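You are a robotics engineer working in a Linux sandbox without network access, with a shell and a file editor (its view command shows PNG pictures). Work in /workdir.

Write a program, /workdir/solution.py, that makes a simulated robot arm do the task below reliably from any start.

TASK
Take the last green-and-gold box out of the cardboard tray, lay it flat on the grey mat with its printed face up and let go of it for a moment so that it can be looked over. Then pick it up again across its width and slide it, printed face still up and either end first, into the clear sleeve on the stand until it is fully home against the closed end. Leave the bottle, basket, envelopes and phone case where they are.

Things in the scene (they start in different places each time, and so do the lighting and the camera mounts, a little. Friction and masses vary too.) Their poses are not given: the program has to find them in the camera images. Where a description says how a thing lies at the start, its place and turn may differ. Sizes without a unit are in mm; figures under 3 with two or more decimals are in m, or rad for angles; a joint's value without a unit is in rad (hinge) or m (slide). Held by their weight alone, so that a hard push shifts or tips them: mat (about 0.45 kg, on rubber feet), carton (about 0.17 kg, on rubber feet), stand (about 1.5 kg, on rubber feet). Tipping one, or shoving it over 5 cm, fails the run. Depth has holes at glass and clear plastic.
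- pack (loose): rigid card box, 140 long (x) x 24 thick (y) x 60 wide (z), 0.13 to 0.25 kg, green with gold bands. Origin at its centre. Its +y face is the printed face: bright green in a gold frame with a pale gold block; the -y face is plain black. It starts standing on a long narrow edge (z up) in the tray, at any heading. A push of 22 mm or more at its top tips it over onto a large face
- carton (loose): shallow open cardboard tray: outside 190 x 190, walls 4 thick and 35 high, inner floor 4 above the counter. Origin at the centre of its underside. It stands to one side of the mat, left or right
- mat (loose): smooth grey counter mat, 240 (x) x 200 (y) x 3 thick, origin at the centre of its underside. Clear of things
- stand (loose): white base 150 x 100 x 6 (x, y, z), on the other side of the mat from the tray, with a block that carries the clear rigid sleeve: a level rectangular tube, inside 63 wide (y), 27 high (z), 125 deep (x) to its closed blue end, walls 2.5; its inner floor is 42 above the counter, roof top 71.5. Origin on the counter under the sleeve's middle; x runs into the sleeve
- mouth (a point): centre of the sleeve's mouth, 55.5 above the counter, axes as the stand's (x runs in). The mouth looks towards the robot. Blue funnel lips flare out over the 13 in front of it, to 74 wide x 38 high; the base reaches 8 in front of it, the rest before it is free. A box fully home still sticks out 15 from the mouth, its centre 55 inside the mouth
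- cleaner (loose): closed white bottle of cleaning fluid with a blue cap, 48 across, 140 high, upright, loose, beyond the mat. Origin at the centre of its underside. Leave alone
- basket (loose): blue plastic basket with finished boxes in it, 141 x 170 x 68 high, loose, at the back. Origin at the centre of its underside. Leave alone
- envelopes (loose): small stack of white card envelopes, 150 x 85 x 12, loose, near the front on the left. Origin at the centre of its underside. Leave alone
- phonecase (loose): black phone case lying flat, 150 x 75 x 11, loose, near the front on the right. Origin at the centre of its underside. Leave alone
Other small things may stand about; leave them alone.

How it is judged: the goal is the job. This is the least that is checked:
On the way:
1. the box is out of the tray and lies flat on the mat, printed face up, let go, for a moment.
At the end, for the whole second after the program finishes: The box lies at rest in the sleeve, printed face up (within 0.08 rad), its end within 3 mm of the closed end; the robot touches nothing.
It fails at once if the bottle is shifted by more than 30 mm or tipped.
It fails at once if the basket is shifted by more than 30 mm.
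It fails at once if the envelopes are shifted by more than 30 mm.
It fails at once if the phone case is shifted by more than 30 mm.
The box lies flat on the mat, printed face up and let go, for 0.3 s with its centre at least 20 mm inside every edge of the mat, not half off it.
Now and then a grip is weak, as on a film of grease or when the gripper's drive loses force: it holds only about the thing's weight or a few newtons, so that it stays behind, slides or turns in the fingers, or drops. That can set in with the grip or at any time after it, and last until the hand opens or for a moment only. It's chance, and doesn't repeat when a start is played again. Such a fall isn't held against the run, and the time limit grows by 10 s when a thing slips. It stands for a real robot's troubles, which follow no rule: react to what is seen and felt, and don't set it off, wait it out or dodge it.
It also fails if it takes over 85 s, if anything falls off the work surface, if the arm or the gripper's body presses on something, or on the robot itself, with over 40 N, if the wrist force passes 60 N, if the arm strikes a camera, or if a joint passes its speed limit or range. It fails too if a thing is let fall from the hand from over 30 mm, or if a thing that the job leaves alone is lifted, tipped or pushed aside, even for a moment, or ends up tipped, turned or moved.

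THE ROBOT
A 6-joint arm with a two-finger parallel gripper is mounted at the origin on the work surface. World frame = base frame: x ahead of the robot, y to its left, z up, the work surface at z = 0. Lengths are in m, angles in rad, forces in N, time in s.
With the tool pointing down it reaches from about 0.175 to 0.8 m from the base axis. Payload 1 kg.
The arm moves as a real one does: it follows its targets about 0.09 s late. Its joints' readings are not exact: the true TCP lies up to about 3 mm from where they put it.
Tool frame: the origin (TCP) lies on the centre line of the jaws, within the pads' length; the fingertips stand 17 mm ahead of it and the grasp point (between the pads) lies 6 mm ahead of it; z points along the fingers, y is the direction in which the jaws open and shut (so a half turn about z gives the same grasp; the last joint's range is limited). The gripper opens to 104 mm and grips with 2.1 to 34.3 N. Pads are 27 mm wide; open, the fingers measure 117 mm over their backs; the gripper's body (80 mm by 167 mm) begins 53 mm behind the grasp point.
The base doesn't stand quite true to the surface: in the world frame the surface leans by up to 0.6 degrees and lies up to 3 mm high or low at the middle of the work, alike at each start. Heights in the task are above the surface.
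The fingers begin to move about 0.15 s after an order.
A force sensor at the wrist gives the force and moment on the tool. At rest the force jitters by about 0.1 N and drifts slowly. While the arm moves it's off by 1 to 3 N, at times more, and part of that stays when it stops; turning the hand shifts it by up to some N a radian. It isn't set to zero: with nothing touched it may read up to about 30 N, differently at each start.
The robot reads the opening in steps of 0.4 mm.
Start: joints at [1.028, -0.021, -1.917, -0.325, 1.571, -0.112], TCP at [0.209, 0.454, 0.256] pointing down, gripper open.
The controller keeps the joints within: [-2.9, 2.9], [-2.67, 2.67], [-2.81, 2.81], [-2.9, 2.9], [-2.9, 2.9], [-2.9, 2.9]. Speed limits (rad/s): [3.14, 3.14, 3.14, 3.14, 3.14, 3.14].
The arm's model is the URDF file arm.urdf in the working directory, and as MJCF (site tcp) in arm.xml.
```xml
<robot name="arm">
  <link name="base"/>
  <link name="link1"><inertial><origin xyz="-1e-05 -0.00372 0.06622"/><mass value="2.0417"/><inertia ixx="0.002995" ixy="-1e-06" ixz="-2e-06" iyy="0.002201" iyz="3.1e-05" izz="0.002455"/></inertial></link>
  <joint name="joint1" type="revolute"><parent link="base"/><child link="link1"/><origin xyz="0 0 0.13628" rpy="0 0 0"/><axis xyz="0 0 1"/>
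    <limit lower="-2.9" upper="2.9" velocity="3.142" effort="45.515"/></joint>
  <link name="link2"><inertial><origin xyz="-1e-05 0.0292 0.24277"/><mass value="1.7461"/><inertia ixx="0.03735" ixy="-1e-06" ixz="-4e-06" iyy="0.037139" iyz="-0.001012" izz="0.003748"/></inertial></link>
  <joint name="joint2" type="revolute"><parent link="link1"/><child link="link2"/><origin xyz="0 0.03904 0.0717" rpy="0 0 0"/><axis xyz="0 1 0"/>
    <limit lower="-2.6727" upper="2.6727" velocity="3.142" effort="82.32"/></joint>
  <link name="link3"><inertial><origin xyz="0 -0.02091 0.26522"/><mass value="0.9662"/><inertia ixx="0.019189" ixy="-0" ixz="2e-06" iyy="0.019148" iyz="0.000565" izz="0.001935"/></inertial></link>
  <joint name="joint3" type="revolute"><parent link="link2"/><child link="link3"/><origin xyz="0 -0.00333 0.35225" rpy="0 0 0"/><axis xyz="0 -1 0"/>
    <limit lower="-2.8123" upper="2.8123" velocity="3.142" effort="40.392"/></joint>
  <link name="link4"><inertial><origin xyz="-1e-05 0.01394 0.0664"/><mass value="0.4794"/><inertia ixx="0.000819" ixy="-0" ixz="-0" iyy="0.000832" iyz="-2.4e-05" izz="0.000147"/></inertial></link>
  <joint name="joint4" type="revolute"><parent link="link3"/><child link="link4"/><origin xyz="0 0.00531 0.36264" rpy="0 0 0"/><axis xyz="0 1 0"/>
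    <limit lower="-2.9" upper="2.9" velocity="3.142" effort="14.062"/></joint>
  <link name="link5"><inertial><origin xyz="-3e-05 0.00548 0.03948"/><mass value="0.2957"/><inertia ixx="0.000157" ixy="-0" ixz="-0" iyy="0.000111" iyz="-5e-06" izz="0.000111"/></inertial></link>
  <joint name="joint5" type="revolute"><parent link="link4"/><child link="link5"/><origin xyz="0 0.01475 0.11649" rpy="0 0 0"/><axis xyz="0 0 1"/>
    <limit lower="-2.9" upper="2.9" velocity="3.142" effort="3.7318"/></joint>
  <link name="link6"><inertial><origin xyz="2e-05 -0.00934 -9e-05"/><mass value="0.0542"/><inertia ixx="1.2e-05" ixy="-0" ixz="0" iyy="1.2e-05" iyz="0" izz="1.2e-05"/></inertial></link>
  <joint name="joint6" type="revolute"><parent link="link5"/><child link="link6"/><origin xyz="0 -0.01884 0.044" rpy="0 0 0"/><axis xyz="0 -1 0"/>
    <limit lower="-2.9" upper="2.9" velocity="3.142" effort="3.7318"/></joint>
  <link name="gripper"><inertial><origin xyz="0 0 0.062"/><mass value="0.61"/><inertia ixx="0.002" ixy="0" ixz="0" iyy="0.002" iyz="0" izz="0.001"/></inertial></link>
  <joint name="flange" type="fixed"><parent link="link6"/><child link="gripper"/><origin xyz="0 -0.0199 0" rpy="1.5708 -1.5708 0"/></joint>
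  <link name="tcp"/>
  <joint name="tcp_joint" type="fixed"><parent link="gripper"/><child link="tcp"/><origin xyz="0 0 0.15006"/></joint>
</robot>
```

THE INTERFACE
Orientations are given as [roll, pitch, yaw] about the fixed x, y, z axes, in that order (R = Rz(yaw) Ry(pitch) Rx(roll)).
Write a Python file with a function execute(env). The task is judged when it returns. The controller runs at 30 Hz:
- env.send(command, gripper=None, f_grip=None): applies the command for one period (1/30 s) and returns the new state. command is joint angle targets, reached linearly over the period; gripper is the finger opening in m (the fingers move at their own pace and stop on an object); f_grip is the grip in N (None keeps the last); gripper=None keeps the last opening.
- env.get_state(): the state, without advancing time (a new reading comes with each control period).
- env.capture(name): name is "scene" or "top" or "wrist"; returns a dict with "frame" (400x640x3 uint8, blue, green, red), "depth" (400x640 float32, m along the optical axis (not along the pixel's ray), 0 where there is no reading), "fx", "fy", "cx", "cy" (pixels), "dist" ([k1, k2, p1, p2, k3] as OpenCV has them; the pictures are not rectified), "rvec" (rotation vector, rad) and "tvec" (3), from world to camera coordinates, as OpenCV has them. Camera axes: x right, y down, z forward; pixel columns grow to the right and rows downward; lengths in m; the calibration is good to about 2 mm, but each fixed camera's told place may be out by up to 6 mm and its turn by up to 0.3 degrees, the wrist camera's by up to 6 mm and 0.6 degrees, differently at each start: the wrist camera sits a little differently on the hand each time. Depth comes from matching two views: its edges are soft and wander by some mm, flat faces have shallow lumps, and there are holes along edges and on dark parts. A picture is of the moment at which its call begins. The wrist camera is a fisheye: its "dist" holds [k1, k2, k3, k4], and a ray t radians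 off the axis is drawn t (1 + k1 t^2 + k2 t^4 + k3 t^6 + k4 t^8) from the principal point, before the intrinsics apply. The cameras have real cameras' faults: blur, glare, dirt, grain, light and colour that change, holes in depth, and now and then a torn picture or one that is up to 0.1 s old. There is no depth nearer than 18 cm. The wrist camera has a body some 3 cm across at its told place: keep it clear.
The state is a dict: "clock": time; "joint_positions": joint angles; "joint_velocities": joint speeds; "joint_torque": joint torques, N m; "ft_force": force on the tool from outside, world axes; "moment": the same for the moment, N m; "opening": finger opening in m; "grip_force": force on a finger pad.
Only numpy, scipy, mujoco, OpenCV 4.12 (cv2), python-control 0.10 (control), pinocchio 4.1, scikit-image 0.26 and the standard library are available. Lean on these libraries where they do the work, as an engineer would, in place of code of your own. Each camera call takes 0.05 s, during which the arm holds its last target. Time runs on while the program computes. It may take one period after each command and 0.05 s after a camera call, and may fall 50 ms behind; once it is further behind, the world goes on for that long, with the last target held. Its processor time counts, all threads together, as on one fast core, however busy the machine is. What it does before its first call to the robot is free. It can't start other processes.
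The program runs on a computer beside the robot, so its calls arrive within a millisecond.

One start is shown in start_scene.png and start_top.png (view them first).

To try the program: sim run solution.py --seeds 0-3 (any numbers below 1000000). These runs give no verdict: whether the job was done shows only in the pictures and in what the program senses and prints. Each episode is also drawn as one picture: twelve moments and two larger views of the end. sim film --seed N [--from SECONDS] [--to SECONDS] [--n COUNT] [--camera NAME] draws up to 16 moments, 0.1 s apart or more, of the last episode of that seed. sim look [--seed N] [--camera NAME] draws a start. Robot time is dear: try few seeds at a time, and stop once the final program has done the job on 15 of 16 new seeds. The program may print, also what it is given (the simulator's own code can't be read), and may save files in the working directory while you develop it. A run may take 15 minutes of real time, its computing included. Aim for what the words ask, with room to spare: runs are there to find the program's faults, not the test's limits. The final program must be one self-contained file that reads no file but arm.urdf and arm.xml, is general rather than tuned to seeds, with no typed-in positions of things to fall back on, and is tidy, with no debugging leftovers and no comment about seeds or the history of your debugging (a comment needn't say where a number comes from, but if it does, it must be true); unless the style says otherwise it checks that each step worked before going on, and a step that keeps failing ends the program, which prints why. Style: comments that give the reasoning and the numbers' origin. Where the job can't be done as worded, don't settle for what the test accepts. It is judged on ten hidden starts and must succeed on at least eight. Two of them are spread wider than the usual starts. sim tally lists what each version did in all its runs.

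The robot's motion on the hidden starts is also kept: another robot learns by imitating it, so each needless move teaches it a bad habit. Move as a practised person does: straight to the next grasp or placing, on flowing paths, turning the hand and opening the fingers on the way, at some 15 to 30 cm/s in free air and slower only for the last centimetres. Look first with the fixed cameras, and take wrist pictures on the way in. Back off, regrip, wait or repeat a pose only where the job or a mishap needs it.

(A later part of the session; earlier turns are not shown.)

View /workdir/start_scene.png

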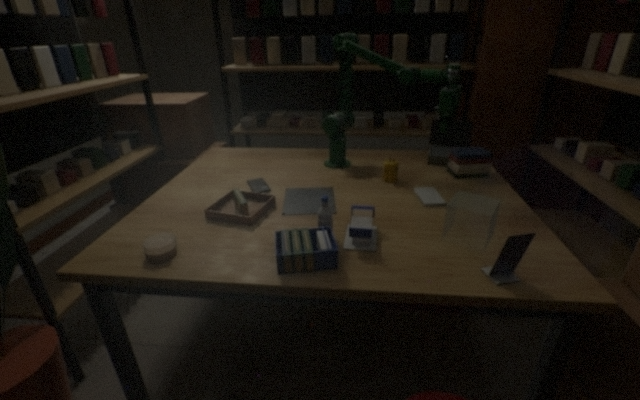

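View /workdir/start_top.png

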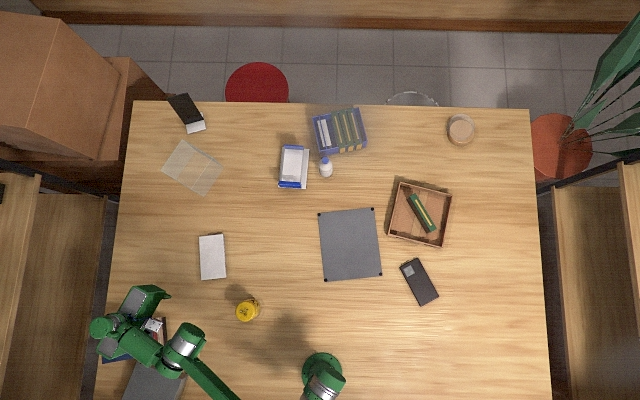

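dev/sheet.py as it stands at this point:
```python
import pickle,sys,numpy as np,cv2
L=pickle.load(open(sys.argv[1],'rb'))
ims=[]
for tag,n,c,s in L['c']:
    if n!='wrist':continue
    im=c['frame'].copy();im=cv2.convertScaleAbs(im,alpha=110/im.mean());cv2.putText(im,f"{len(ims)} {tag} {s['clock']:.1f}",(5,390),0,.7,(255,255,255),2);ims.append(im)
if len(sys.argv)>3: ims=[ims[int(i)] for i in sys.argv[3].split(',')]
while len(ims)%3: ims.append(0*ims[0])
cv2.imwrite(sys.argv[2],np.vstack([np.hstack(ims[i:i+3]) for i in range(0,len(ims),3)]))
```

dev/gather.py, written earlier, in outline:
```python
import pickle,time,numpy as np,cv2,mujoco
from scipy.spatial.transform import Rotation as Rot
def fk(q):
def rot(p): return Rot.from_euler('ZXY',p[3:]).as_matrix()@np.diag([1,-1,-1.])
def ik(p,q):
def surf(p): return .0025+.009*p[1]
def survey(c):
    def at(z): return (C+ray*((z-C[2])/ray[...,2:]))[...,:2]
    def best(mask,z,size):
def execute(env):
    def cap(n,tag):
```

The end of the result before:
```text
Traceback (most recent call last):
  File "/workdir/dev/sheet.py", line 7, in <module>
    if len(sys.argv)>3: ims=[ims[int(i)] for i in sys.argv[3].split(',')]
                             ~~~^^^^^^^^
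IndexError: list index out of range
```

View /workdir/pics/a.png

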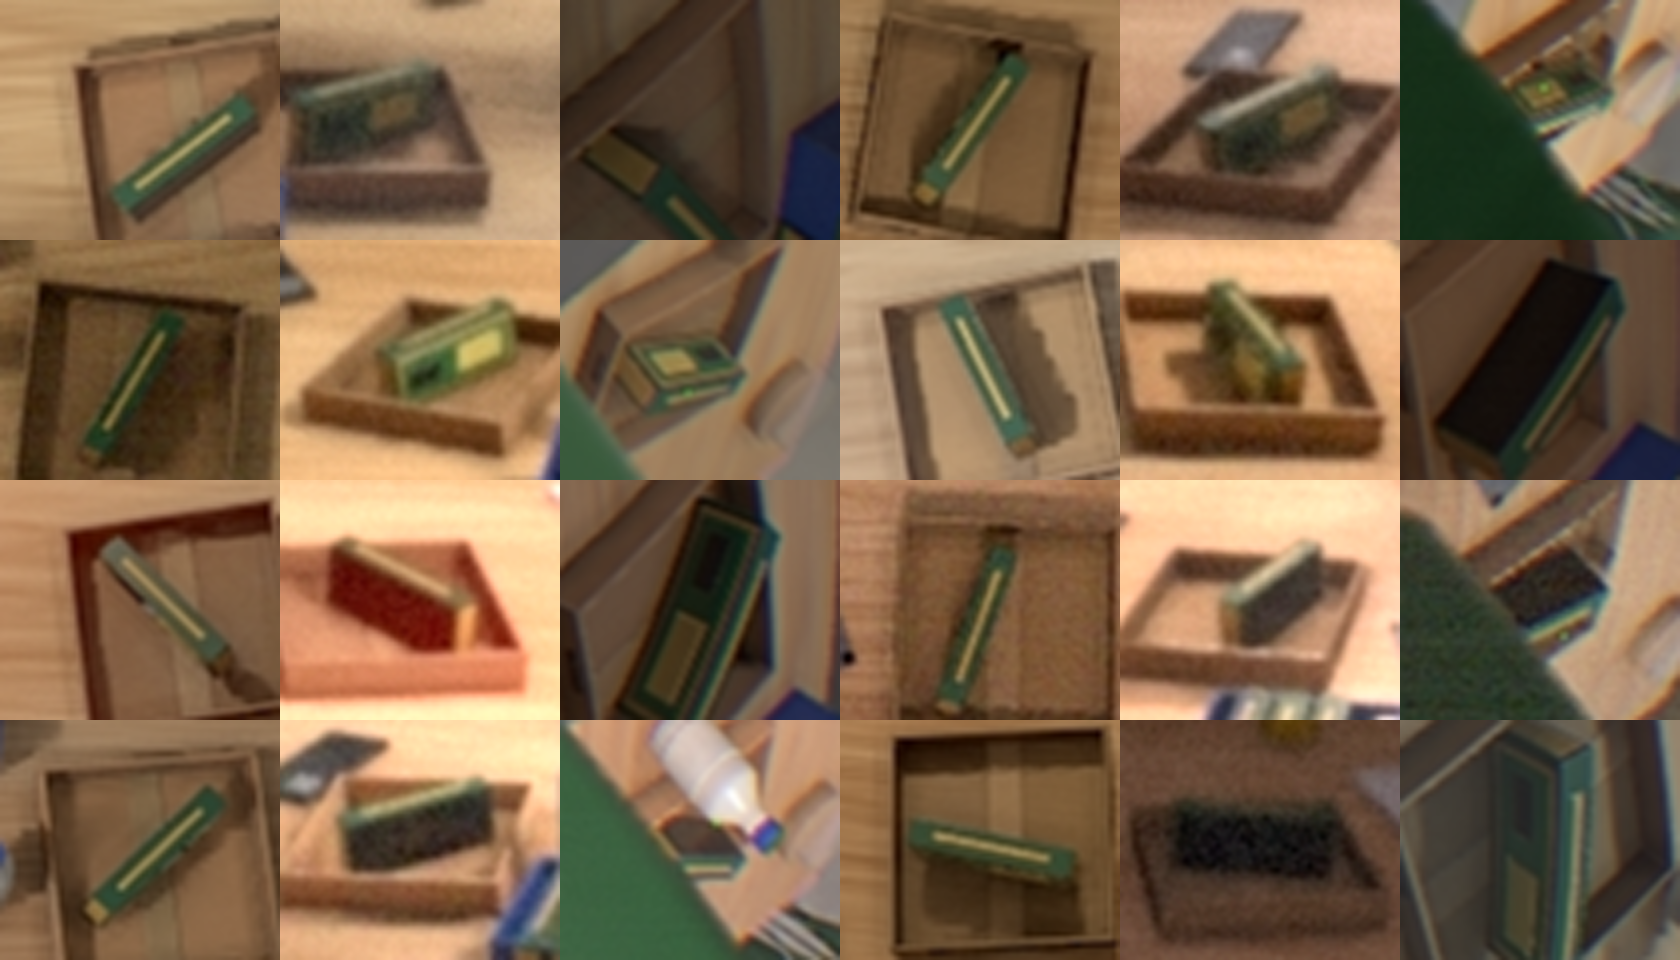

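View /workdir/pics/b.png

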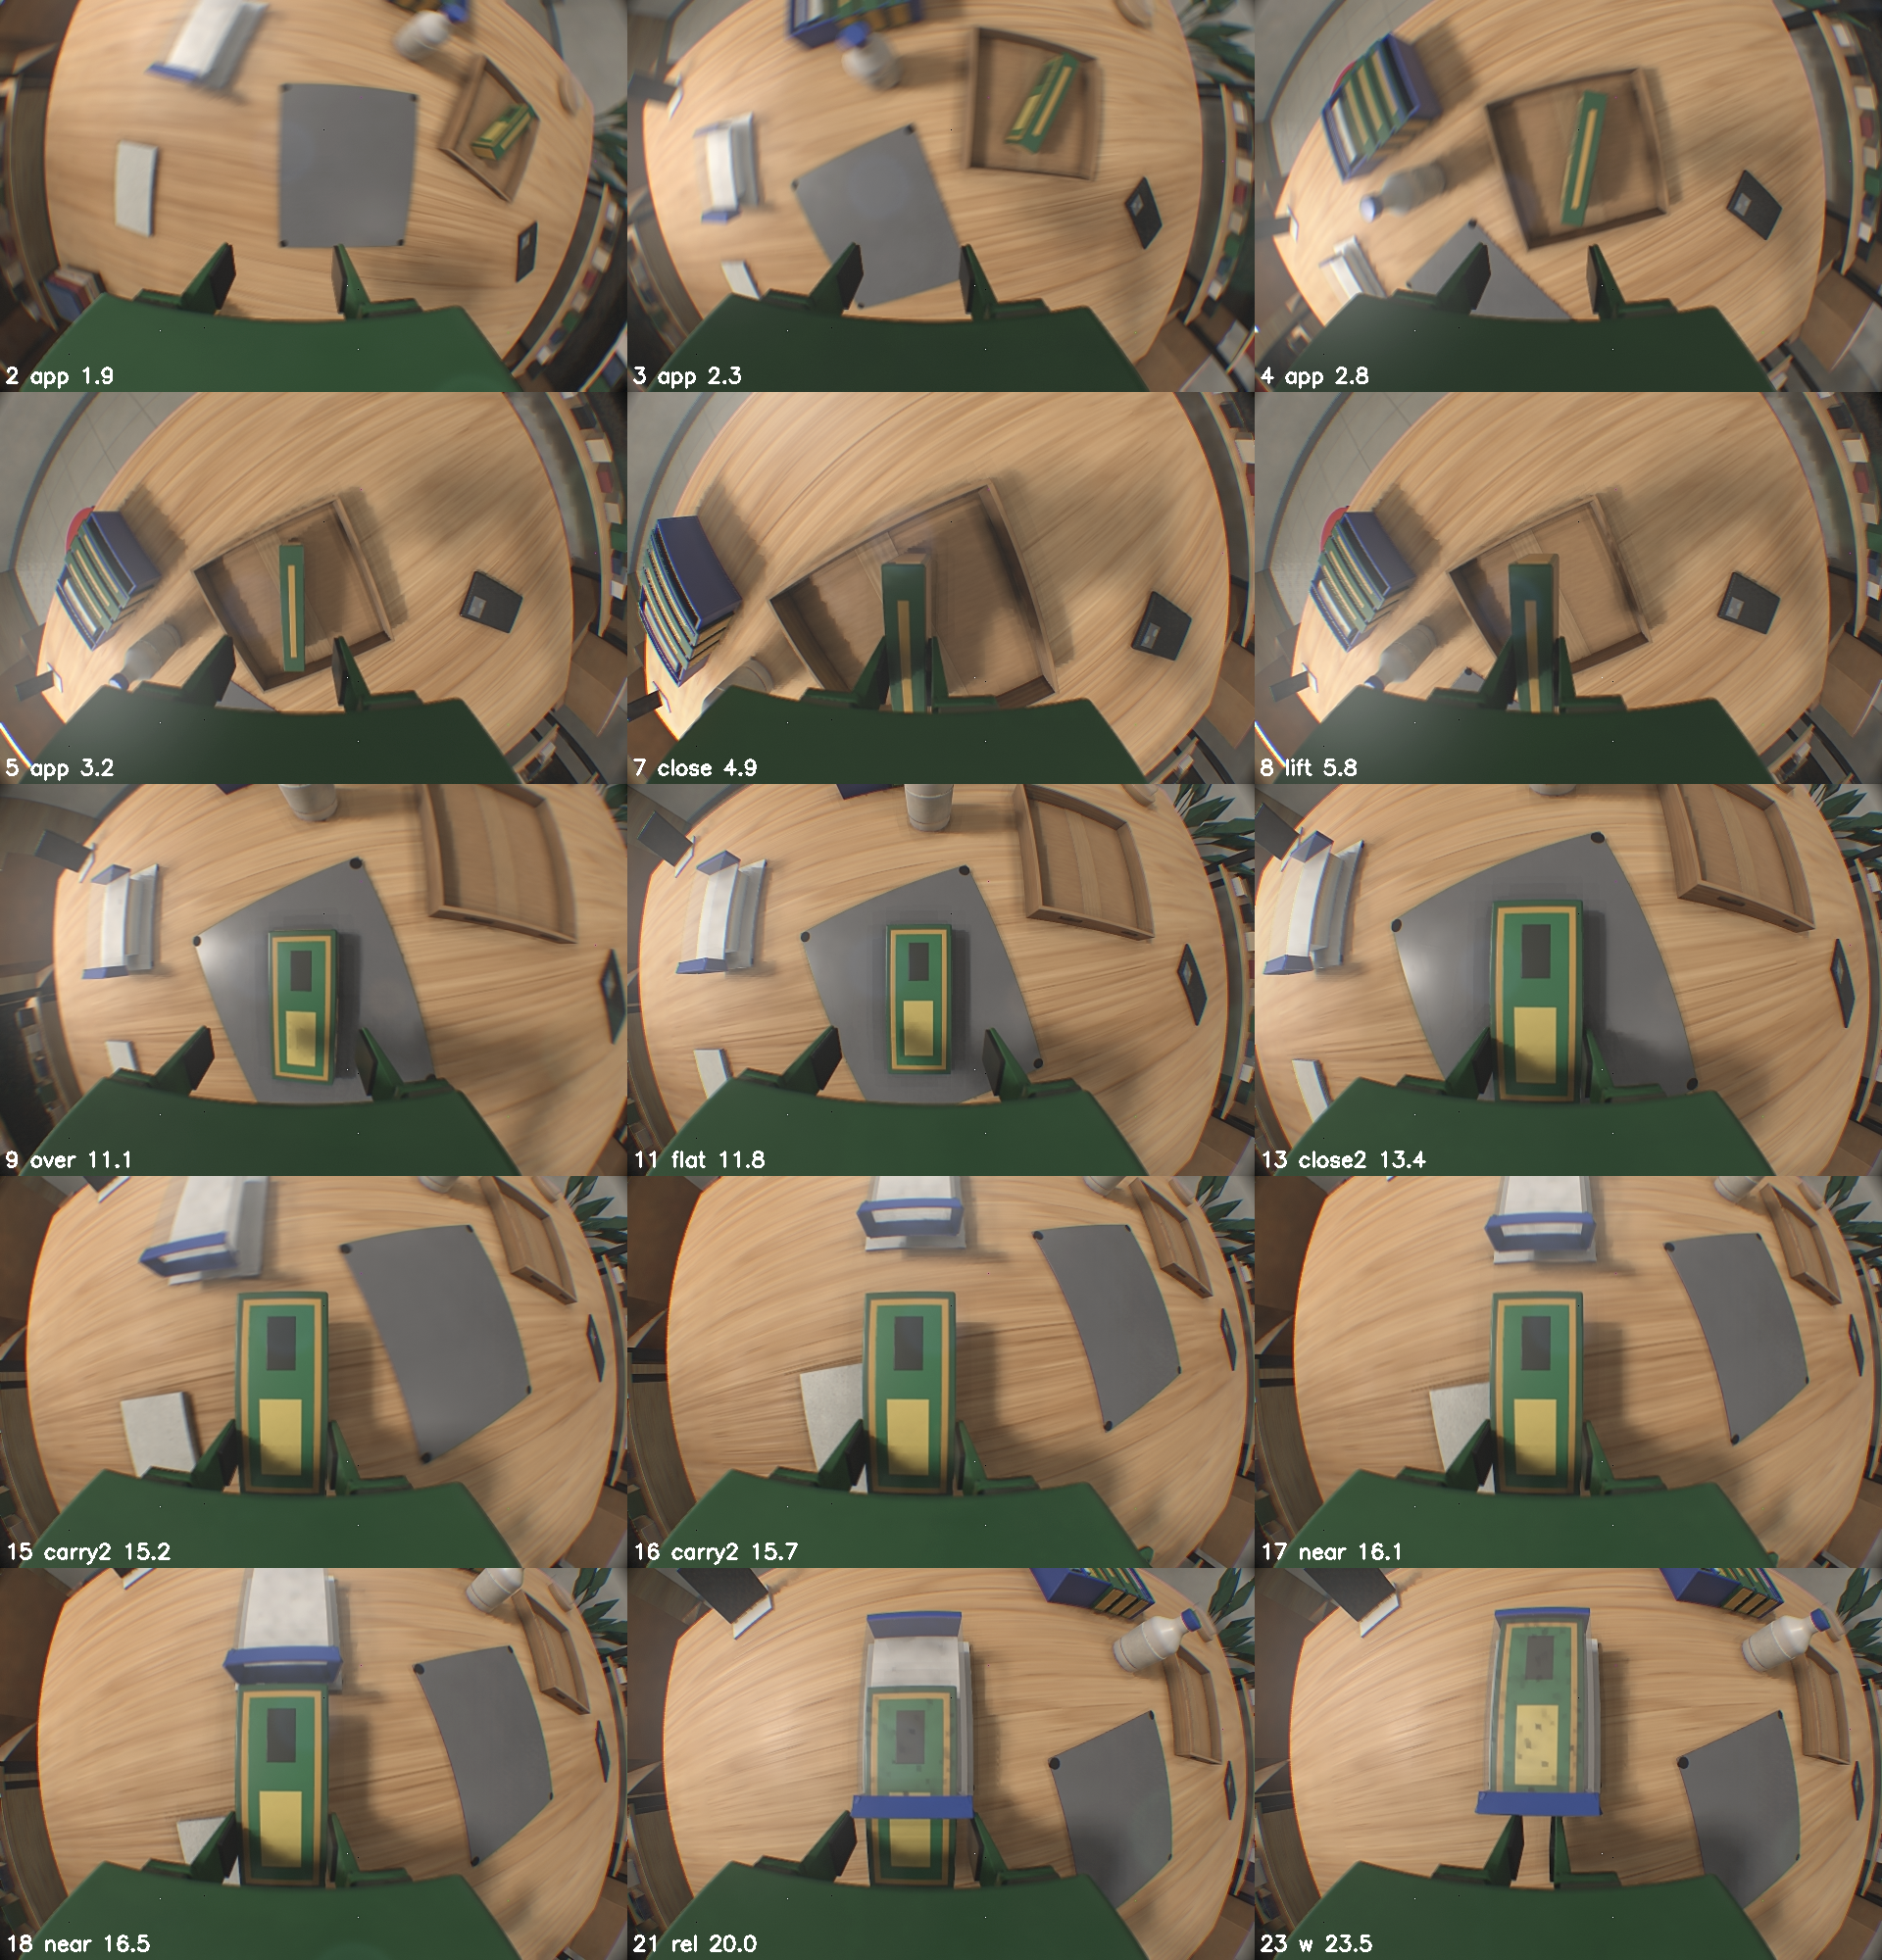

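```bash
cd /workdir; python dev/sheet.py dev/data/g_5845.pkl pics/a.png 2,3,4,5,7,8,9,11,13,15,16,17,18,19,20
cat > dev/log.py <<'E'
import pickle,sys,numpy as np
sys.path.insert(0,'dev');import gather as G
np.set_printoptions(precision=1,suppress=True,linewidth=200,floatmode='fixed')
L=pickle.load(open(sys.argv[1],'rb'));f0=L['s'][0][2]['ft_force'];m0=L['s'][0][2]['moment']
for i,(tag,P,s,q) in enumerate(L['s']):
    if i%(2 if tag in sys.argv[2].split(',') else 9):continue
    x,R=G.fk(s['joint_positions'])
    print(f"{s['clock']:.2f} {tag:7}",P[:3]*1e3,(x-P[:3])*1e3,'dq',(s['joint_positions']-q)*1e3,'F',s['ft_force']-f0,'M',(s['moment']-m0)*100,f"{s['opening']*1e3:.1f} {s['grip_force']:.1f}")
E
python dev/log.py dev/data/g_6259.pkl close,touch,open,ins,push
```

```bash
cd /workdir; python dev/log.py dev/data/g_5845.pkl touch,ins | head -90
```

View /workdir/pics/a.png

```text
0.23 hold    [207.1 454.1 248.0] [ 0.0 -0.0  0.0] dq [-0.0 -0.0  0.0 -0.0 -0.0 -0.0] F [0.0 0.0 0.0] M [0.0 0.0 0.0] 103.9 0.0
0.53 app     [207.3 453.8 247.9] [-0.8  0.2 -0.3] dq [ 1.6  0.7  0.8  2.3 -0.2 -0.2] F [0.2 0.0 0.2] M [-0.9 -0.2 -0.0] 103.9 0.0
0.83 app     [227.5 422.9 243.7] [-8.5 13.3  1.8] dq [29.7 21.2 25.5  4.6  0.8 -6.7] F [-0.0 -0.2  0.5] M [ 2.8  0.5 -0.6] 72.7 0.0
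1.13 app     [274.1 351.4 233.9] [-14.6  23.1   3.4] dq [58.9 26.8 32.7  6.1  0.7 -6.0] F [ 0.0 -1.0  1.5] M [ 3.2 -1.1 -0.8] 70.1 0.0
1.43 app     [338.6 252.6 220.4] [-18.4  29.5   4.4] dq [82.5  8.2 19.3 11.1  0.6 -0.1] F [ 0.4 -0.4 -2.1] M [ 4.0 -3.0  0.5] 70.1 0.0
1.78 app     [412.3 139.7 204.9] [-20.9  32.2   4.8] dq [ 84.4 -31.9 -11.6  19.9   0.7  -6.5] F [ 0.0  0.5 -1.2] M [ 6.9 -4.0  1.3] 70.1 0.0
2.13 app     [486.5  26.1 189.3] [-20.5  30.9   4.0] dq [ 63.3 -57.1 -43.2  15.0   1.2 -21.6] F [-0.2  1.5 -0.5] M [11.2 -9.5  2.9] 70.1 0.0
2.48 app     [552.5 -75.0 175.4] [-16.2  24.3   3.0] dq [ 36.0 -53.4 -54.9   0.5   3.2 -31.3] F [-1.2  2.8  0.3] M [29.4 -7.5  3.3] 70.1 0.0
2.83 app     [ 601.6 -150.2  165.1] [-8.6  6.1  1.6] dq [  6.3 -26.8 -33.2  -6.5  -4.7 -14.7] F [-1.2 -0.7 -0.9] M [ -6.8 -15.0   3.3] 70.1 0.0
3.13 app     [ 625.1 -186.2  160.2] [-5.7  2.3  1.0] dq [  0.9 -16.8 -22.2  -5.5  -3.0  -8.0] F [ 0.4 -0.5  0.5] M [ -0.6 -18.1   4.4] 70.1 0.0
3.48 down    [ 626.0 -187.6  142.1] [ 1.2 -0.2 11.6] dq [  0.7 -13.8  12.7  21.9  -0.9   0.9] F [-0.4 -0.0  0.9] M [ -0.9 -15.2   3.8] 70.1 0.0
3.83 down    [ 626.0 -187.6   91.7] [ 1.2  1.4 15.4] dq [  2.4 -23.8  11.5  33.2   0.7   0.8] F [-0.7  0.3  1.1] M [  0.2 -15.4   3.1] 70.1 0.0
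4.13 down    [ 626.0 -187.6   54.5] [0.4 1.5 6.5] dq [  2.4 -11.9   2.7  15.4  -0.0   0.6] F [-0.7 -0.6 -0.2] M [ -0.3 -16.7   3.9] 70.1 0.0
4.27 close   [ 626.0 -187.6   52.8] [0.1 1.2 0.3] dq [ 1.7 -0.9  0.2  2.2  0.2  0.3] F [ 0.2  0.1 -0.2] M [ -0.5 -15.3   3.9] 70.1 0.0
4.33 close   [ 626.0 -187.6   52.8] [0.3 0.8 0.2] dq [ 1.3 -0.1  0.2  0.1  0.2  0.3] F [ 0.2 -0.1  0.1] M [ -0.3 -15.5   4.3] 70.1 0.0
4.40 close   [ 626.0 -187.6   52.8] [0.3 0.5 0.2] dq [ 0.9 -0.1  0.2 -0.2  0.1  0.2] F [-0.0 -0.1  0.1] M [ -0.4 -14.6   3.7] 63.8 0.0
4.47 close   [ 626.0 -187.6   52.8] [0.3 0.3 0.2] dq [ 0.6 -0.2  0.2 -0.2 -0.0  0.2] F [0.0 0.2 0.3] M [ -1.2 -13.9   3.1] 47.9 0.0
4.53 close   [ 626.0 -187.6   52.8] [-0.2 -0.9  0.3] dq [ 0.1 -0.2  0.2 -0.3 -5.2 -4.4] F [-2.7 -1.9  2.1] M [-33.3  20.0   4.5] 29.7 0.9
4.60 close   [ 626.0 -187.6   52.8] [-0.1 -1.2  0.3] dq [-2.7 -0.2  0.1 -0.9  3.1 -0.8] F [ 0.5 -0.4  0.4] M [ -2.4 -25.2   3.8] 24.5 28.8
4.67 close   [ 626.0 -187.6   52.8] [-0.1 -1.3  0.3] dq [-2.8 -0.2  0.2 -0.8  2.9 -1.4] F [ 0.1 -0.1  0.6] M [ -0.0 -19.3   3.0] 24.5 28.8
4.73 close   [ 626.0 -187.6   52.8] [-0.1 -1.3  0.3] dq [-2.1 -0.1  0.2 -0.9  0.8 -0.5] F [ 0.9 -0.6  0.4] M [ -6.4 -31.2   2.9] 24.5 28.8
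4.80 close   [ 626.0 -187.6   52.8] [-0.0 -1.1  0.4] dq [-1.3 -0.2  0.2 -0.9 -1.0  0.0] F [ 0.7 -0.6  0.3] M [ -9.5 -25.2   3.1] 24.5 28.8
4.87 close   [ 626.0 -187.6   52.8] [-0.1 -1.1  0.3] dq [-1.4 -0.2  0.1 -0.9 -0.8 -0.0] F [ 0.5 -0.4  0.4] M [ -4.4 -25.5   3.0] 24.5 28.8
5.08 lift    [ 626.0 -187.6   61.0] [-0.9 -0.8 -7.8] dq [ -1.7  13.3  -2.7 -13.1   0.3  -0.0] F [ 0.9 -0.4 -1.7] M [ -7.5 -35.0   4.5] 24.5 28.8
5.38 lift    [ 626.0 -187.6  114.7] [ -2.0   1.1 -21.1] dq [ -0.1  30.2 -16.3 -37.6   1.9  -0.0] F [-0.4  0.8 -3.1] M [ -0.1 -17.1   2.9] 24.5 28.8
5.68 lift    [ 626.0 -187.6  160.6] [ -1.2   0.6 -11.6] dq [  0.0  13.4 -12.8 -20.7   0.5  -0.1] F [ 0.7 -0.2 -2.0] M [  0.4 -17.3   3.2] 24.5 28.8
6.03 carry   [ 617.9 -172.9  162.8] [  3.8 -10.1  -0.1] dq [ -6.7  18.7  30.4  16.7 -19.4  10.8] F [-0.6  0.0 -1.0] M [ -5.4 -18.0   3.8] 24.5 28.8
6.33 carry   [ 589.9 -121.7  162.8] [  8.5 -19.5   0.0] dq [-12.2  33.5  53.5  25.5 -41.4  17.3] F [-0.1  0.5 -2.4] M [ -9.7 -11.6   3.9] 24.5 28.8
6.63 carry   [552.0 -52.7 162.8] [ 10.6 -22.0   0.1] dq [-14.6  32.4  50.9  16.8 -51.3  19.8] F [-1.4 -1.7 -2.4] M [-21.1  -4.3   2.3] 24.5 28.8
6.93 carry   [515.3  14.1 162.8] [  9.5 -17.9  -0.0] dq [-13.3  21.9  35.4   5.9 -46.7  15.5] F [ 0.3  0.1 -0.7] M [-31.3  -1.6   3.2] 24.5 28.8
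7.23 carry   [490.9  58.6 162.8] [  5.0 -10.1  -0.2] dq [ -8.7   8.6  16.2   1.5 -28.2   5.5] F [-0.4  0.1 -1.5] M [-40.4  -1.4   3.7] 24.5 28.9
7.53 lower   [486.7  66.3 155.5] [ 0.5 -0.4  6.7] dq [ -0.0 -14.4   6.9  17.5  -1.8  -1.3] F [ 0.0 -0.3 -1.1] M [-40.8  -5.1   2.9] 24.5 28.9
7.83 lower   [486.7  66.3 107.4] [ 0.5 -0.3 16.3] dq [  0.0 -43.3  11.5  51.7  -1.4  -1.4] F [-0.9 -2.1 -2.1] M [-46.5  -4.2   2.6] 24.5 28.9
8.13 lower   [486.7  66.3  66.1] [ 0.0 -0.3  8.1] dq [  0.0 -25.7   2.1  27.4  -1.6  -1.3] F [-0.1 -0.0 -2.0] M [-50.7  -3.7   2.6] 24.5 28.9
8.43 w       [486.7  66.3  64.2] [ 0.2 -0.1  0.5] dq [ 0.1 -1.2  0.1 -0.0 -0.5 -0.7] F [-0.1 -0.2 -2.1] M [-47.4  -2.6   2.6] 24.5 28.9
8.67 touch   [486.7  66.3  64.0] [ 0.1 -0.0  0.4] dq [-0.0 -1.0  0.1  0.5 -0.2 -0.3] F [-0.0 -0.2 -2.0] M [-47.0  -3.4   2.8] 24.5 28.9
8.73 touch   [486.7  66.3  63.5] [ 0.1 -0.0  0.7] dq [ 0.0 -1.9  0.2  1.6 -0.1 -0.2] F [ 0.2 -0.3 -2.3] M [-45.5  -3.5   2.3] 24.5 28.9
8.80 touch   [486.7  66.3  62.7] [ 0.1 -0.0  1.0] dq [ 0.0 -3.0  0.4  2.8 -0.1 -0.2] F [ 0.0 -0.3 -1.9] M [-46.6  -3.3   2.8] 24.5 28.9
8.87 touch   [486.7  66.3  61.7] [ 0.2 -0.0  1.4] dq [ 0.0 -3.9  0.5  3.9 -0.1 -0.1] F [-0.1 -0.2 -1.8] M [-47.4  -3.3   4.0] 24.5 28.9
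8.93 touch   [486.7  66.3  60.4] [ 0.2 -0.0  1.6] dq [ 0.1 -4.7  0.7  4.8 -0.1 -0.1] F [ 0.0 -0.1 -2.1] M [-47.3  -3.7   2.9] 24.5 28.9
9.00 touch   [486.7  66.3  59.0] [ 0.2 -0.0  1.8] dq [ 0.1 -5.3  0.7  5.5  0.1 -0.1] F [-0.5 -0.1 -1.9] M [-47.0  -3.4   3.2] 24.5 28.9
9.07 touch   [486.7  66.3  57.5] [ 0.1 -0.0  1.9] dq [ 0.0 -5.8  0.5  6.0 -0.0 -0.1] F [ 0.1 -0.4 -2.1] M [-46.8  -3.4   4.0] 24.5 28.9
9.13 touch   [486.7  66.3  55.9] [ 0.1 -0.0  2.0] dq [ 0.0 -6.2  0.4  6.5 -0.1 -0.1] F [-0.0 -0.5 -2.4] M [-48.1  -4.3   2.8] 24.5 28.9
9.20 touch   [486.7  66.3  54.2] [ 0.1 -0.0  2.0] dq [ 0.0 -6.4  0.4  6.7 -0.1 -0.0] F [ 0.2 -0.0 -2.6] M [-46.8  -2.5   2.6] 24.5 28.9
9.27 touch   [486.7  66.3  52.5] [ 0.0 -0.0  2.0] dq [ 0.0 -6.5  0.3  6.7 -0.1  0.0] F [ 0.1 -0.3 -2.4] M [-46.6  -4.1   2.4] 24.5 28.9
9.33 touch   [486.7  66.3  50.9] [ 0.0 -0.0  2.0] dq [ 0.0 -6.4  0.2  6.6 -0.0 -0.0] F [ 0.2 -0.2 -2.0] M [-47.1  -4.2   3.6] 24.5 28.9
9.40 open    [486.7  66.3  50.2] [0.5 0.3 1.9] dq [-0.3 -4.1  0.2  2.5  3.2 -0.1] F [-3.0 -0.8  3.0] M [-13.7  24.5  30.5] 24.5 28.9
9.47 open    [486.7  66.2  50.4] [0.8 0.2 1.6] dq [-1.3 -1.3  0.2 -1.3  6.4  0.2] F [-5.0 -0.8  5.1] M [19.3 47.4 52.1] 24.5 28.8
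9.53 open    [486.6  65.9  50.7] [0.9 0.3 0.9] dq [-0.0  0.3  0.5 -3.4  3.2  1.1] F [ 1.2 -0.3  0.5] M [-19.2 -14.3  -3.5] 25.2 0.0
9.60 open    [486.6  65.6  51.2] [ 0.4  0.8 -0.1] dq [ 1.4  2.1  0.3 -4.3  1.2  1.7] F [0.2 0.0 0.6] M [-15.7  -7.8   2.2] 30.4 0.0
9.67 open    [486.5  65.2  51.8] [ 0.0  1.0 -1.2] dq [ 2.0  4.3  0.2 -4.3  0.1  1.6] F [ 0.5 -0.1 -0.2] M [-31.3 -11.6  -1.4] 37.5 0.2
9.73 open    [486.4  64.8  52.3] [-0.2  1.1 -1.7] dq [ 2.3  5.3  0.3 -4.0  0.1  1.7] F [ 0.1 -0.4 -0.5] M [-29.4  -6.3   2.9] 44.9 0.2
9.80 open    [486.4  64.4  52.9] [-0.2  1.2 -1.6] dq [ 2.3  5.1  0.3 -3.7  0.2  1.6] F [-0.1 -0.2 -0.5] M [-27.3  -5.2   3.2] 52.7 0.3
9.87 open    [486.3  64.1  53.4] [-0.1  1.0 -1.4] dq [ 2.0  4.5  0.4 -3.5  0.2  1.5] F [-0.3  0.0 -0.6] M [-28.4  -5.6   3.2] 60.1 0.2
9.93 open    [486.3  63.8  53.9] [ 0.0  0.8 -1.0] dq [ 1.5  3.6  0.4 -3.0  0.2  1.2] F [-0.3 -0.5 -0.8] M [-28.9  -6.0   3.4] 67.9 0.3
10.00 open    [486.2  63.6  54.1] [ 0.0  0.5 -0.7] dq [ 1.1  2.6  0.3 -2.1  0.1  0.9] F [-0.4 -0.1 -0.3] M [-29.7  -6.2   3.9] 75.3 0.3
10.07 open    [486.2  63.5  54.2] [ 0.1  0.3 -0.4] dq [ 0.5  1.4  0.3 -1.1  0.1  0.5] F [-0.2 -0.3 -0.4] M [-29.7  -6.2   1.5] 83.1 0.3
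10.33 out     [484.0  51.0  72.5] [ 0.5  5.3 -7.5] dq [ 11.0  26.7  -2.6 -35.9   1.3  13.1] F [ 0.4 -0.5 -0.6] M [-25.5  -5.9   3.0] 103.5 0.0
10.63 over    [480.2  47.9  79.8] [ 2.7 -3.4 -0.2] dq [-18.2   9.0  16.0  35.1  34.4 -26.4] F [ 0.4 -0.5 -0.9] M [-25.8  -7.4   2.1] 103.9 0.0
10.93 over    [465.7  54.1  84.7] [ 5.2 -3.8 -1.3] dq [-43.4  13.8  25.6  55.6  90.7 -42.3] F [-0.2 -0.5  0.7] M [-14.1  -5.0   2.7] 103.9 0.0
11.28 over    [452.1  59.9  89.3] [ 3.6 -2.2 -0.6] dq [-32.4   1.4  11.7  23.4  64.2 -15.0] F [-1.1  0.3  0.6] M [ 0.2 -2.7  2.6] 103.9 0.0
11.63 w       [450.1  60.7  90.0] [0.3 0.6 0.3] dq [ 0.1 -0.4  0.7  0.5  2.7 -0.3] F [-0.1 -0.1 -0.2] M [ 3.9 -0.2  3.1] 103.9 0.0
11.98 down2   [450.1  60.7  82.7] [0.6 0.1 6.0] dq [  0.0 -20.3   2.0  18.9   0.6  -0.1] F [-0.2  0.1  1.0] M [ 3.6 -1.1  3.4] 103.9 0.0
12.33 down2   [450.1  60.7  49.4] [ 0.3  0.1 10.4] dq [  0.0 -40.8  -0.5  38.6   0.2   0.0] F [0.5 0.1 0.6] M [ 6.9 -1.3  2.2] 103.9 0.0
12.63 down2   [450.1  60.7  25.3] [-1.4  0.0  3.1] dq [  0.1 -16.5  -4.4  15.2   0.2  -0.0] F [-0.3 -0.7  0.3] M [ 4.1 -0.8  2.5] 103.9 0.0
12.93 close2  [450.1  60.7  25.0] [-0.1  0.0  0.1] dq [ 0.0 -0.4 -0.5 -0.2  0.1  0.0] F [-0.3 -0.3  0.2] M [ 5.2 -0.9  3.1] 81.6 0.0
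13.23 close2  [450.1  60.7  25.0] [-0.1 -1.2  0.1] dq [-0.4 -0.1 -0.3 -0.2 -5.0  3.7] F [-1.0 -0.5  0.4] M [-8.4 13.0 -0.3] 59.7 34.0
13.58 lift2   [450.1  60.7  33.0] [-0.4 -1.0 -6.8] dq [ -2.7  24.7   2.5 -17.8   1.4   0.8] F [-0.6 -0.6 -3.5] M [10.3 20.2  2.2] 59.7 34.0
13.88 lift2   [450.1  60.7  62.2] [ 0.3  0.7 -8.1] dq [  0.7  32.4   1.7 -29.5   1.6   4.2] F [-0.6  0.7 -1.9] M [ 7.7 15.2  2.9] 59.7 34.0
14.23 carry2  [448.5  69.0  67.6] [ 1.3 -7.1 -0.4] dq [-17.5   1.7   0.5  -0.8   3.9 -13.8] F [-0.2 -0.1 -2.2] M [ 6.8 15.1  3.5] 59.7 34.0
14.53 carry2  [439.2 117.1  67.6] [  2.0 -17.0  -1.2] dq [-42.6  -0.2  -7.1  -6.5  11.1 -35.9] F [-1.2 -1.0 -3.7] M [ 6.0 17.4  0.6] 59.7 34.0
14.83 carry2  [425.1 189.2  67.6] [  3.2 -21.5  -0.1] dq [-52.1  -8.8 -19.4 -15.8  13.5 -46.5] F [-0.6  0.1 -1.9] M [ 6.4 14.6  2.2] 59.7 34.0
15.13 carry2  [410.6 263.7  67.6] [  1.9 -18.5  -0.0] dq [-40.1 -14.2 -28.4 -20.4  11.7 -43.7] F [-0.1  0.2 -0.8] M [ 7.2 15.8  2.8] 59.7 34.0
15.48 carry2  [399.8 319.0  67.6] [  0.5 -11.4  -0.1] dq [-22.0 -12.1 -23.1 -15.1   8.8 -26.2] F [-1.9  0.6 -1.1] M [27.5 26.2 10.3] 59.7 34.0
15.83 near    [398.1 334.5  67.6] [-1.8  0.2 -0.0] dq [ 2.5 -2.3 -3.5 -0.6  0.0  1.2] F [-0.4  0.0 -1.9] M [ 8.3 16.1  3.1] 59.7 34.0
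16.18 near    [425.8 329.6  67.6] [-4.7  0.2  0.2] dq [  6.1  -7.3 -10.9  -2.8  -2.1   8.7] F [-0.4  0.3 -1.9] M [ 9.2 11.9  3.6] 59.7 34.0
16.48 near    [450.5 325.1  67.6] [-3.7  0.5  0.1] dq [ 4.9 -5.1 -8.2 -2.3 -1.4  5.1] F [ 0.2 -0.7 -2.0] M [ 9.4 13.4  2.5] 59.7 34.0
16.83 w       [450.9 325.0  67.6] [-0.6  0.8 -0.1] dq [ 1.7  0.0 -0.1  0.1  0.2 -1.7] F [-0.1 -0.6 -1.9] M [ 3.3 13.7  5.2] 59.7 34.0
17.00 ins     [450.9 325.0  67.6] [-0.7  0.8 -0.1] dq [ 1.7  0.0 -0.2  0.1  0.3 -0.4] F [ 0.1 -0.6 -2.3] M [ 6.4 14.3  2.8] 59.7 34.0
17.07 ins     [451.3 325.0  67.6] [-1.1  0.9 -0.1] dq [ 2.3 -0.5 -1.0 -0.2  0.5  0.1] F [-0.2  0.2 -2.3] M [10.0 16.8  3.5] 59.7 34.0
17.13 ins     [452.1 324.8  67.6] [-1.6  1.1 -0.0] dq [ 3.2 -1.1 -1.9 -0.5  0.1  0.8] F [-0.3 -0.1 -2.3] M [ 7.5 15.6  3.6] 59.7 34.0
17.20 ins     [453.2 324.6  67.6] [-2.1  1.3 -0.0] dq [ 4.1 -1.7 -2.8 -0.7 -0.2  1.4] F [-0.5 -0.2 -2.3] M [ 8.0 16.0  2.8] 59.7 34.0
17.27 ins     [454.6 324.4  67.6] [-2.4  1.2 -0.0] dq [ 4.3 -2.3 -3.7 -0.9 -0.6  2.0] F [-0.1  0.0 -2.1] M [ 7.9 15.0  3.3] 59.7 34.0
17.33 ins     [456.3 324.1  67.6] [-2.5  1.0  0.0] dq [ 4.4 -2.8 -4.4 -1.2 -1.1  2.5] F [-0.3  0.2 -1.9] M [ 8.5 15.1  2.5] 59.7 34.0
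17.40 ins     [458.3 323.7  67.6] [-2.7  0.9  0.0] dq [ 4.4 -3.2 -5.2 -1.5 -1.0  2.9] F [-0.2  0.1 -2.0] M [ 8.5 16.2  3.1] 59.7 34.0
17.47 ins     [460.6 323.3  67.6] [-2.9  0.8 -0.0] dq [ 4.4 -3.6 -5.9 -1.7 -1.0  3.4] F [-0.4 -0.2 -2.9] M [ 8.0 15.8  2.7] 59.7 34.0
17.53 ins     [463.1 322.9  67.6] [-3.1  0.7  0.0] dq [ 4.4 -4.0 -6.5 -1.9 -1.0  3.7] F [ 0.1  0.2 -1.9] M [ 7.8 14.1  3.3] 59.7 34.0
17.60 ins     [465.9 322.4  67.6] [-3.3  0.7  0.0] dq [ 4.5 -4.4 -7.2 -2.1 -1.1  4.0] F [ 0.4 -0.2 -1.6] M [ 7.8 14.9  3.4] 59.7 34.0
17.67 ins     [468.8 321.8  67.6] [-3.5  0.7 -0.0] dq [ 4.7 -4.7 -7.8 -2.3 -1.0  4.2] F [-0.7 -0.1 -2.1] M [ 8.5 15.9  1.7] 59.7 34.0
17.78 ins     [471.9 321.3  67.6] [-1.9  0.1  0.1] dq [ 2.1 -3.0 -4.9 -1.6 -0.8  2.4] F [-0.5 -0.0 -2.2] M [ 7.9 12.7  1.6] 59.7 34.0
17.85 ins     [475.1 320.7  67.6] [-3.2  0.0 -0.0] dq [ 3.3 -4.8 -8.0 -2.3 -1.0  4.4] F [-0.6  0.0 -1.7] M [ 5.8 16.8  2.9] 59.7 34.0
17.92 ins     [478.5 320.1  67.6] [-4.2  0.9 -0.1] dq [ 5.4 -5.5 -9.3 -2.7 -0.7  5.1] F [-0.7 -0.3 -1.9] M [ 9.0 17.3  3.4] 59.7 34.0
17.98 ins     [482.0 319.5  67.6] [-4.4  0.9 -0.1] dq [ 5.7 -5.8 -9.8 -3.0 -1.2  5.2] F [-0.4  0.2 -1.6] M [ 7.2 14.5  2.2] 59.7 34.0
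18.05 ins     [485.6 318.8  67.6] [-4.5  0.9 -0.0] dq [  5.7  -6.0 -10.1  -3.1  -1.1   5.2] F [ 0.1 -0.5 -1.4] M [ 7.8 14.1  3.1] 59.7 34.0
18.12 ins     [489.3 318.2  67.6] [-4.5  0.9  0.0] dq [  5.6  -6.1 -10.3  -3.3  -1.2   5.0] F [ 0.2  0.2 -1.9] M [ 8.1 14.9  2.8] 59.7 34.0
18.18 ins     [493.0 317.5  67.6] [-4.5  0.9 -0.0] dq [  5.6  -6.2 -10.6  -3.4  -1.2   5.1] F [ 0.6 -0.6 -1.9] M [ 7.7 15.0  3.6] 59.7 34.0
18.25 ins     [496.7 316.8  67.6] [-4.6  0.9 -0.0] dq [  5.6  -6.4 -10.8  -3.5  -1.1   5.2] F [ 0.2  0.2 -1.7] M [ 7.6 14.3  3.4] 59.7 34.0
18.32 ins     [500.4 316.1  67.6] [-4.5  0.8 -0.0] dq [  5.4  -6.3 -10.8  -3.5  -1.2   5.2] F [ 0.6  0.1 -1.7] M [ 8.3 14.9  1.9] 59.7 34.0
18.38 ins     [504.2 315.5  67.6] [-4.5  0.8 -0.0] dq [  5.3  -6.3 -10.9  -3.6  -1.1   5.2] F [ 0.3 -0.5 -2.0] M [ 8.7 14.9  2.9] 59.7 34.0
18.45 ins     [507.9 314.8  67.6] [-4.5  0.8 -0.0] dq [  5.3  -6.3 -10.9  -3.7  -1.1   5.1] F [ 0.0  0.6 -2.0] M [ 7.9 16.0  2.6] 59.7 34.0
18.52 ins     [511.5 314.2  67.6] [-4.4  0.8 -0.0] dq [  5.1  -6.2 -10.8  -3.7  -1.1   5.0] F [ 0.4  0.9 -3.0] M [ 8.2 15.1  2.6] 59.7 34.0
18.63 ins     [515.0 313.5  67.6] [-2.8 -0.2  0.1] dq [ 2.3 -4.9 -8.3 -3.0 -1.1  3.9] F [-0.2 -0.1 -2.1] M [ 6.4 14.0  2.7] 59.7 34.0
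18.70 ins     [518.5 312.9  67.6] [-3.7  0.1 -0.1] dq [  3.4  -5.8 -10.2  -3.3  -1.0   4.9] F [-0.0 -0.7 -1.5] M [ 6.6 16.6  2.8] 59.7 34.0
18.77 ins     [521.8 312.3  67.6] [-4.3  0.8 -0.1] dq [  5.0  -5.8 -10.3  -3.4  -1.2   5.5] F [-0.4  0.1 -1.5] M [-0.1 24.4  0.4] 59.7 34.0
18.83 ins     [525.0 311.7  67.6] [-4.2  0.9 -0.2] dq [  5.0  -5.6 -10.1  -3.3  -1.1   8.1] F [ 0.3  0.0 -2.3] M [ 2.4 18.5  1.2] 59.7 34.0
18.90 ins     [528.0 311.2  67.6] [-3.9  0.8 -0.1] dq [ 4.6 -5.4 -9.6 -3.3 -1.2  7.0] F [-0.0 -0.3 -2.3] M [ 3.7 17.9  1.3] 59.7 34.0
18.97 ins     [530.8 310.7  67.6] [-3.6  0.6 -0.1] dq [ 4.0 -5.1 -9.0 -3.1 -0.9  6.0] F [-0.2  0.2 -2.4] M [ 4.1 16.7  0.3] 59.7 34.0
19.03 ins     [533.4 310.2  67.6] [-3.3  0.5 -0.1] dq [ 3.5 -4.7 -8.4 -3.0 -0.8  5.1] F [-0.6 -0.1 -2.5] M [ 4.6 15.5  2.0] 59.7 34.0
19.10 ins     [535.8 309.8  67.6] [-2.9  0.4 -0.0] dq [ 3.1 -4.4 -7.7 -2.8 -0.8  4.5] F [ 0.0 -0.5 -2.2] M [ 5.0 15.3  1.1] 59.7 34.0
19.17 ins     [538.0 309.4  67.6] [-2.6  0.4 -0.0] dq [ 2.7 -3.9 -7.0 -2.5 -0.7  3.9] F [-0.5 -0.1 -1.8] M [ 4.3 14.9  1.2] 59.7 34.0
19.23 ins     [539.9 309.1  67.6] [-2.3  0.2 -0.0] dq [ 2.2 -3.5 -6.2 -2.3 -0.6  3.2] F [-0.2 -0.6 -1.9] M [ 4.6 16.1  1.9] 59.7 34.0
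19.30 ins     [541.4 308.8  67.6] [-1.9  0.2 -0.0] dq [ 1.8 -2.9 -5.3 -2.0 -0.5  2.7] F [-0.1 -0.4 -1.9] M [ 4.5 15.9  1.0] 59.7 34.0
19.37 ins     [542.7 308.6  67.6] [-1.5  0.0  0.0] dq [ 1.3 -2.5 -4.3 -1.6 -0.4  2.2] F [-0.1 -0.1 -2.1] M [ 3.9 14.5  1.3] 59.7 34.0
19.43 ins     [543.6 308.4  67.6] [-1.1 -0.0 -0.0] dq [ 0.9 -1.8 -3.3 -1.2 -0.3  1.6] F [-0.3 -0.1 -2.5] M [ 5.1 15.9  1.7] 59.7 34.0
19.50 ins     [544.2 308.3  67.6] [-0.6 -0.1  0.0] dq [ 0.3 -1.2 -2.1 -0.8 -0.1  1.0] F [ 0.1 -0.3 -2.3] M [ 4.5 15.4  0.9] 59.7 34.0
19.57 ins     [544.4 308.3  67.6] [-0.2 -0.2  0.0] dq [-0.2 -0.5 -0.9 -0.4 -0.0  0.5] F [-0.4 -0.3 -2.1] M [ 4.4 18.2  1.1] 59.7 34.1
19.73 rel     [544.4 308.3  67.6] [ 0.1 -0.4  0.0] dq [-0.3 -0.1 -0.3 -0.4 -1.1 -3.1] F [-1.6 -1.2  0.2] M [-12.2  21.7  -2.7] 60.8 0.6
20.08 back    [542.7 308.6  67.6] [2.3 0.7 1.2] dq [-0.8  2.3  6.5  0.7  0.5 -1.8] F [-0.3 -0.1 -0.1] M [5.7 0.2 2.2] 80.1 0.0
20.38 back    [509.1 314.6  67.6] [12.8 -3.0  0.0] dq [-15.7  17.6  30.0   9.5   3.3 -11.6] F [ 0.4 -0.3 -0.2] M [ 4.7 -1.7  2.9] 80.1 0.0
20.68 back    [478.9 320.0  67.6] [4.5 0.4 0.0] dq [-4.1  7.4 12.3  3.5  1.8 -5.3] F [ 0.0  0.9 -0.2] M [5.6 3.0 3.7] 80.1 0.0
20.98 shut    [478.5 320.1  67.6] [-0.1  0.5  0.1] dq [ 0.8  0.1  0.4 -0.2  0.1  0.3] F [ 0.0 -0.3  0.0] M [ 4.9 -1.0  3.2] 57.9 0.0
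21.28 shut    [478.5 320.1  67.6] [-0.2  0.3  0.0] dq [ 0.6  0.1  0.1 -0.1 -0.1  0.3] F [-0.1  0.0  0.0] M [ 4.9 -0.5  3.5] 20.0 0.0
21.40 push    [478.5 320.1  67.6] [-0.1  0.2  0.0] dq [ 0.4 -0.0 -0.1 -0.2 -0.0  0.4] F [-0.1 -0.1 -0.1] M [ 4.6 -0.3  2.9] 20.0 0.0
21.47 push    [478.8 320.0  67.6] [-0.4  0.2  0.0] dq [ 0.7 -0.5 -0.8 -0.4 -0.1  0.8] F [-0.2 -0.1 -0.0] M [ 4.7 -0.2  2.7] 20.0 0.0
21.53 push    [479.5 319.9  67.6] [-0.9  0.1  0.0] dq [ 1.0 -1.4 -2.4 -0.9 -0.2  1.2] F [-0.1 -0.1  0.0] M [ 5.6 -0.6  4.0] 20.0 0.0
21.60 push    [480.5 319.7  67.6] [-1.6 -0.1  0.0] dq [ 1.5 -2.7 -4.6 -1.5 -0.5  1.6] F [-0.4 -0.2 -0.0] M [4.4 1.0 1.9] 20.0 0.0
21.67 push    [481.7 319.5  67.6] [-2.0 -0.1  0.5] dq [ 1.9 -4.2 -5.7 -1.9 -0.8  1.9] F [-0.5 -0.1  0.5] M [4.2 0.1 2.5] 20.0 0.0
21.73 push    [483.2 319.2  67.6] [-2.1  0.0  0.8] dq [ 2.2 -4.9 -6.0 -1.9 -1.1  2.3] F [-0.3 -0.2  0.7] M [ 4.5 -0.4  2.5] 20.0 0.0
21.80 push    [485.0 318.9  67.6] [-2.3  0.1  0.7] dq [ 2.6 -5.0 -6.2 -2.0 -1.0  2.6] F [-0.2 -0.4 -0.2] M [4.5 0.2 3.4] 20.0 0.0
21.87 push    [486.9 318.6  67.6] [-2.5  0.3  0.6] dq [ 2.9 -4.9 -6.5 -2.1 -0.9  2.9] F [ 0.1 -0.9  0.3] M [ 4.8 -1.0  1.2] 20.0 0.0
21.93 push    [489.1 318.2  67.6] [-2.7  0.3  0.4] dq [ 3.1 -4.8 -6.8 -2.2 -0.9  3.2] F [ 0.0 -0.6  0.1] M [3.2 0.0 2.6] 20.0 0.0
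22.00 push    [491.5 317.8  67.6] [-2.9  0.4  0.3] dq [ 3.4 -4.7 -7.3 -2.3 -0.9  3.4] F [ 0.3 -0.6  0.0] M [ 5.6 -0.2  3.2] 20.0 0.0
22.07 push    [494.1 317.3  67.6] [-3.2  0.6  0.1] dq [ 3.7 -4.8 -7.6 -2.3  0.1  3.6] F [-0.6 -0.4  0.7] M [ 8.3 13.9  3.8] 20.0 0.4
22.13 push    [496.8 316.8  67.6] [-3.5  0.7 -0.1] dq [ 4.1 -4.8 -8.2 -2.5 -0.3  3.9] F [-1.0 -0.3  1.1] M [ 6.2 10.8  2.2] 20.0 0.3
22.20 push    [499.6 316.3  67.6] [-3.6  0.7 -0.0] dq [ 4.4 -5.0 -8.5 -2.7 -0.5  4.2] F [-1.1 -0.1  0.9] M [ 4.5 11.4  0.8] 20.0 0.4
22.27 push    [502.6 315.8  67.6] [-3.7  0.8  0.0] dq [ 4.5 -5.2 -8.8 -2.9 -0.7  4.2] F [-1.1 -0.5  0.6] M [ 4.8 10.4  1.9] 20.0 0.4
22.33 push    [505.6 315.2  67.6] [-3.7  0.8  0.1] dq [ 4.5 -5.3 -9.0 -3.1 -0.8  4.3] F [-0.8 -0.2  1.1] M [ 2.7 10.6  1.1] 20.0 0.4
22.40 push    [508.8 314.7  67.6] [-3.8  0.8  0.1] dq [ 4.6 -5.5 -9.2 -3.3 -0.9  4.4] F [-1.0 -0.6  1.5] M [ 4.7 10.6  1.9] 20.0 0.4
22.47 push    [512.0 314.1  67.6] [-3.8  0.8  0.1] dq [ 4.6 -5.7 -9.4 -3.4 -1.0  4.5] F [-1.2 -0.6  0.6] M [4.4 9.9 1.0] 20.0 0.4
22.53 push    [515.2 313.5  67.6] [-3.9  0.8  0.1] dq [ 4.6 -5.7 -9.6 -3.4 -1.0  4.5] F [-0.9 -0.5  0.7] M [ 2.6 11.1  2.2] 20.0 0.4
22.60 push    [518.5 312.9  67.6] [-3.9  0.7  0.1] dq [ 4.5 -5.8 -9.8 -3.6 -1.0  4.5] F [-1.0 -1.2  0.8] M [ 2.0 10.2  1.2] 20.0 0.4
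22.67 push    [521.7 312.3  67.6] [-3.9  0.7  0.1] dq [ 4.4 -5.8 -9.9 -3.5 -1.1  4.5] F [-1.2 -0.4  0.8] M [ 1.1 11.4  0.6] 20.0 0.5
22.73 push    [525.0 311.7  67.6] [-3.9  0.7  0.1] dq [  4.4  -5.8 -10.0  -3.6  -1.1   4.4] F [-1.3 -0.4  1.1] M [ 0.5 10.7 -0.4] 20.0 0.5
22.80 push    [528.2 311.2  67.6] [-3.9  0.6  0.1] dq [  4.3  -5.8 -10.0  -3.6  -1.2   4.4] F [-1.7 -0.6  1.1] M [ 0.0 11.5  0.5] 20.0 0.5
22.87 push    [531.4 310.6  67.6] [-3.8  0.6  0.0] dq [ 4.1 -5.7 -9.9 -3.5 -1.2  4.2] F [-1.5 -0.4  1.1] M [-2.0 12.5 -1.8] 20.0 0.5
22.93 push    [534.5 310.0  67.6] [-3.7  0.6  0.0] dq [ 4.0 -5.6 -9.8 -3.5 -1.2  4.2] F [-1.3 -0.8  0.8] M [-3.2 13.0 -1.1] 20.0 0.5
23.00 push    [537.5 309.5  67.6] [-3.7  0.5 -0.0] dq [ 3.9 -5.5 -9.6 -3.4 -1.2  4.0] F [-2.0 -0.9  1.2] M [-4.3 13.3 -2.5] 20.0 0.5
23.07 push    [540.4 309.0  67.6] [-3.6  0.5 -0.0] dq [ 3.7 -5.3 -9.4 -3.3 -1.2  3.9] F [-1.7 -0.2  0.7] M [-5.4 14.4 -1.7] 20.0 0.5
23.13 push    [543.2 308.5  67.6] [-3.4  0.4 -0.1] dq [ 3.5 -5.1 -9.1 -3.2 -1.1  3.6] F [-1.8 -1.0  1.6] M [-5.5 13.9 -1.7] 20.0 0.5
23.20 push    [545.8 308.0  67.6] [-3.3  0.4 -0.1] dq [ 3.2 -4.9 -8.8 -2.8 -0.5  3.7] F [-4.1 -1.8  3.5] M [-25.4  65.9 -13.4] 20.0 2.5
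23.43 w       [547.1 307.8  67.6] [-2.3  1.7 -0.3] dq [ 3.1 -2.2 -3.2  1.2  3.3  1.3] F [-12.7  -2.4   8.2] M [-49.4 173.5 -33.0] 20.0 5.9
23.78 end     [542.2 308.6  77.5] [ 1.9 -0.1 -8.3] dq [-2.3 20.7  6.7 -9.2  2.4 -3.8] F [-0.4 -0.1  0.0] M [5.3 9.9 1.8] 20.0 0.2
24.08 end     [527.6 311.3 107.7] [ 6.2 -2.9 -7.7] dq [ -9.2  24.7   8.9 -17.8   1.1  -4.7] F [-0.0 -0.6 -0.2] M [ 5.0 -1.0  2.7] 20.0 0.0
```

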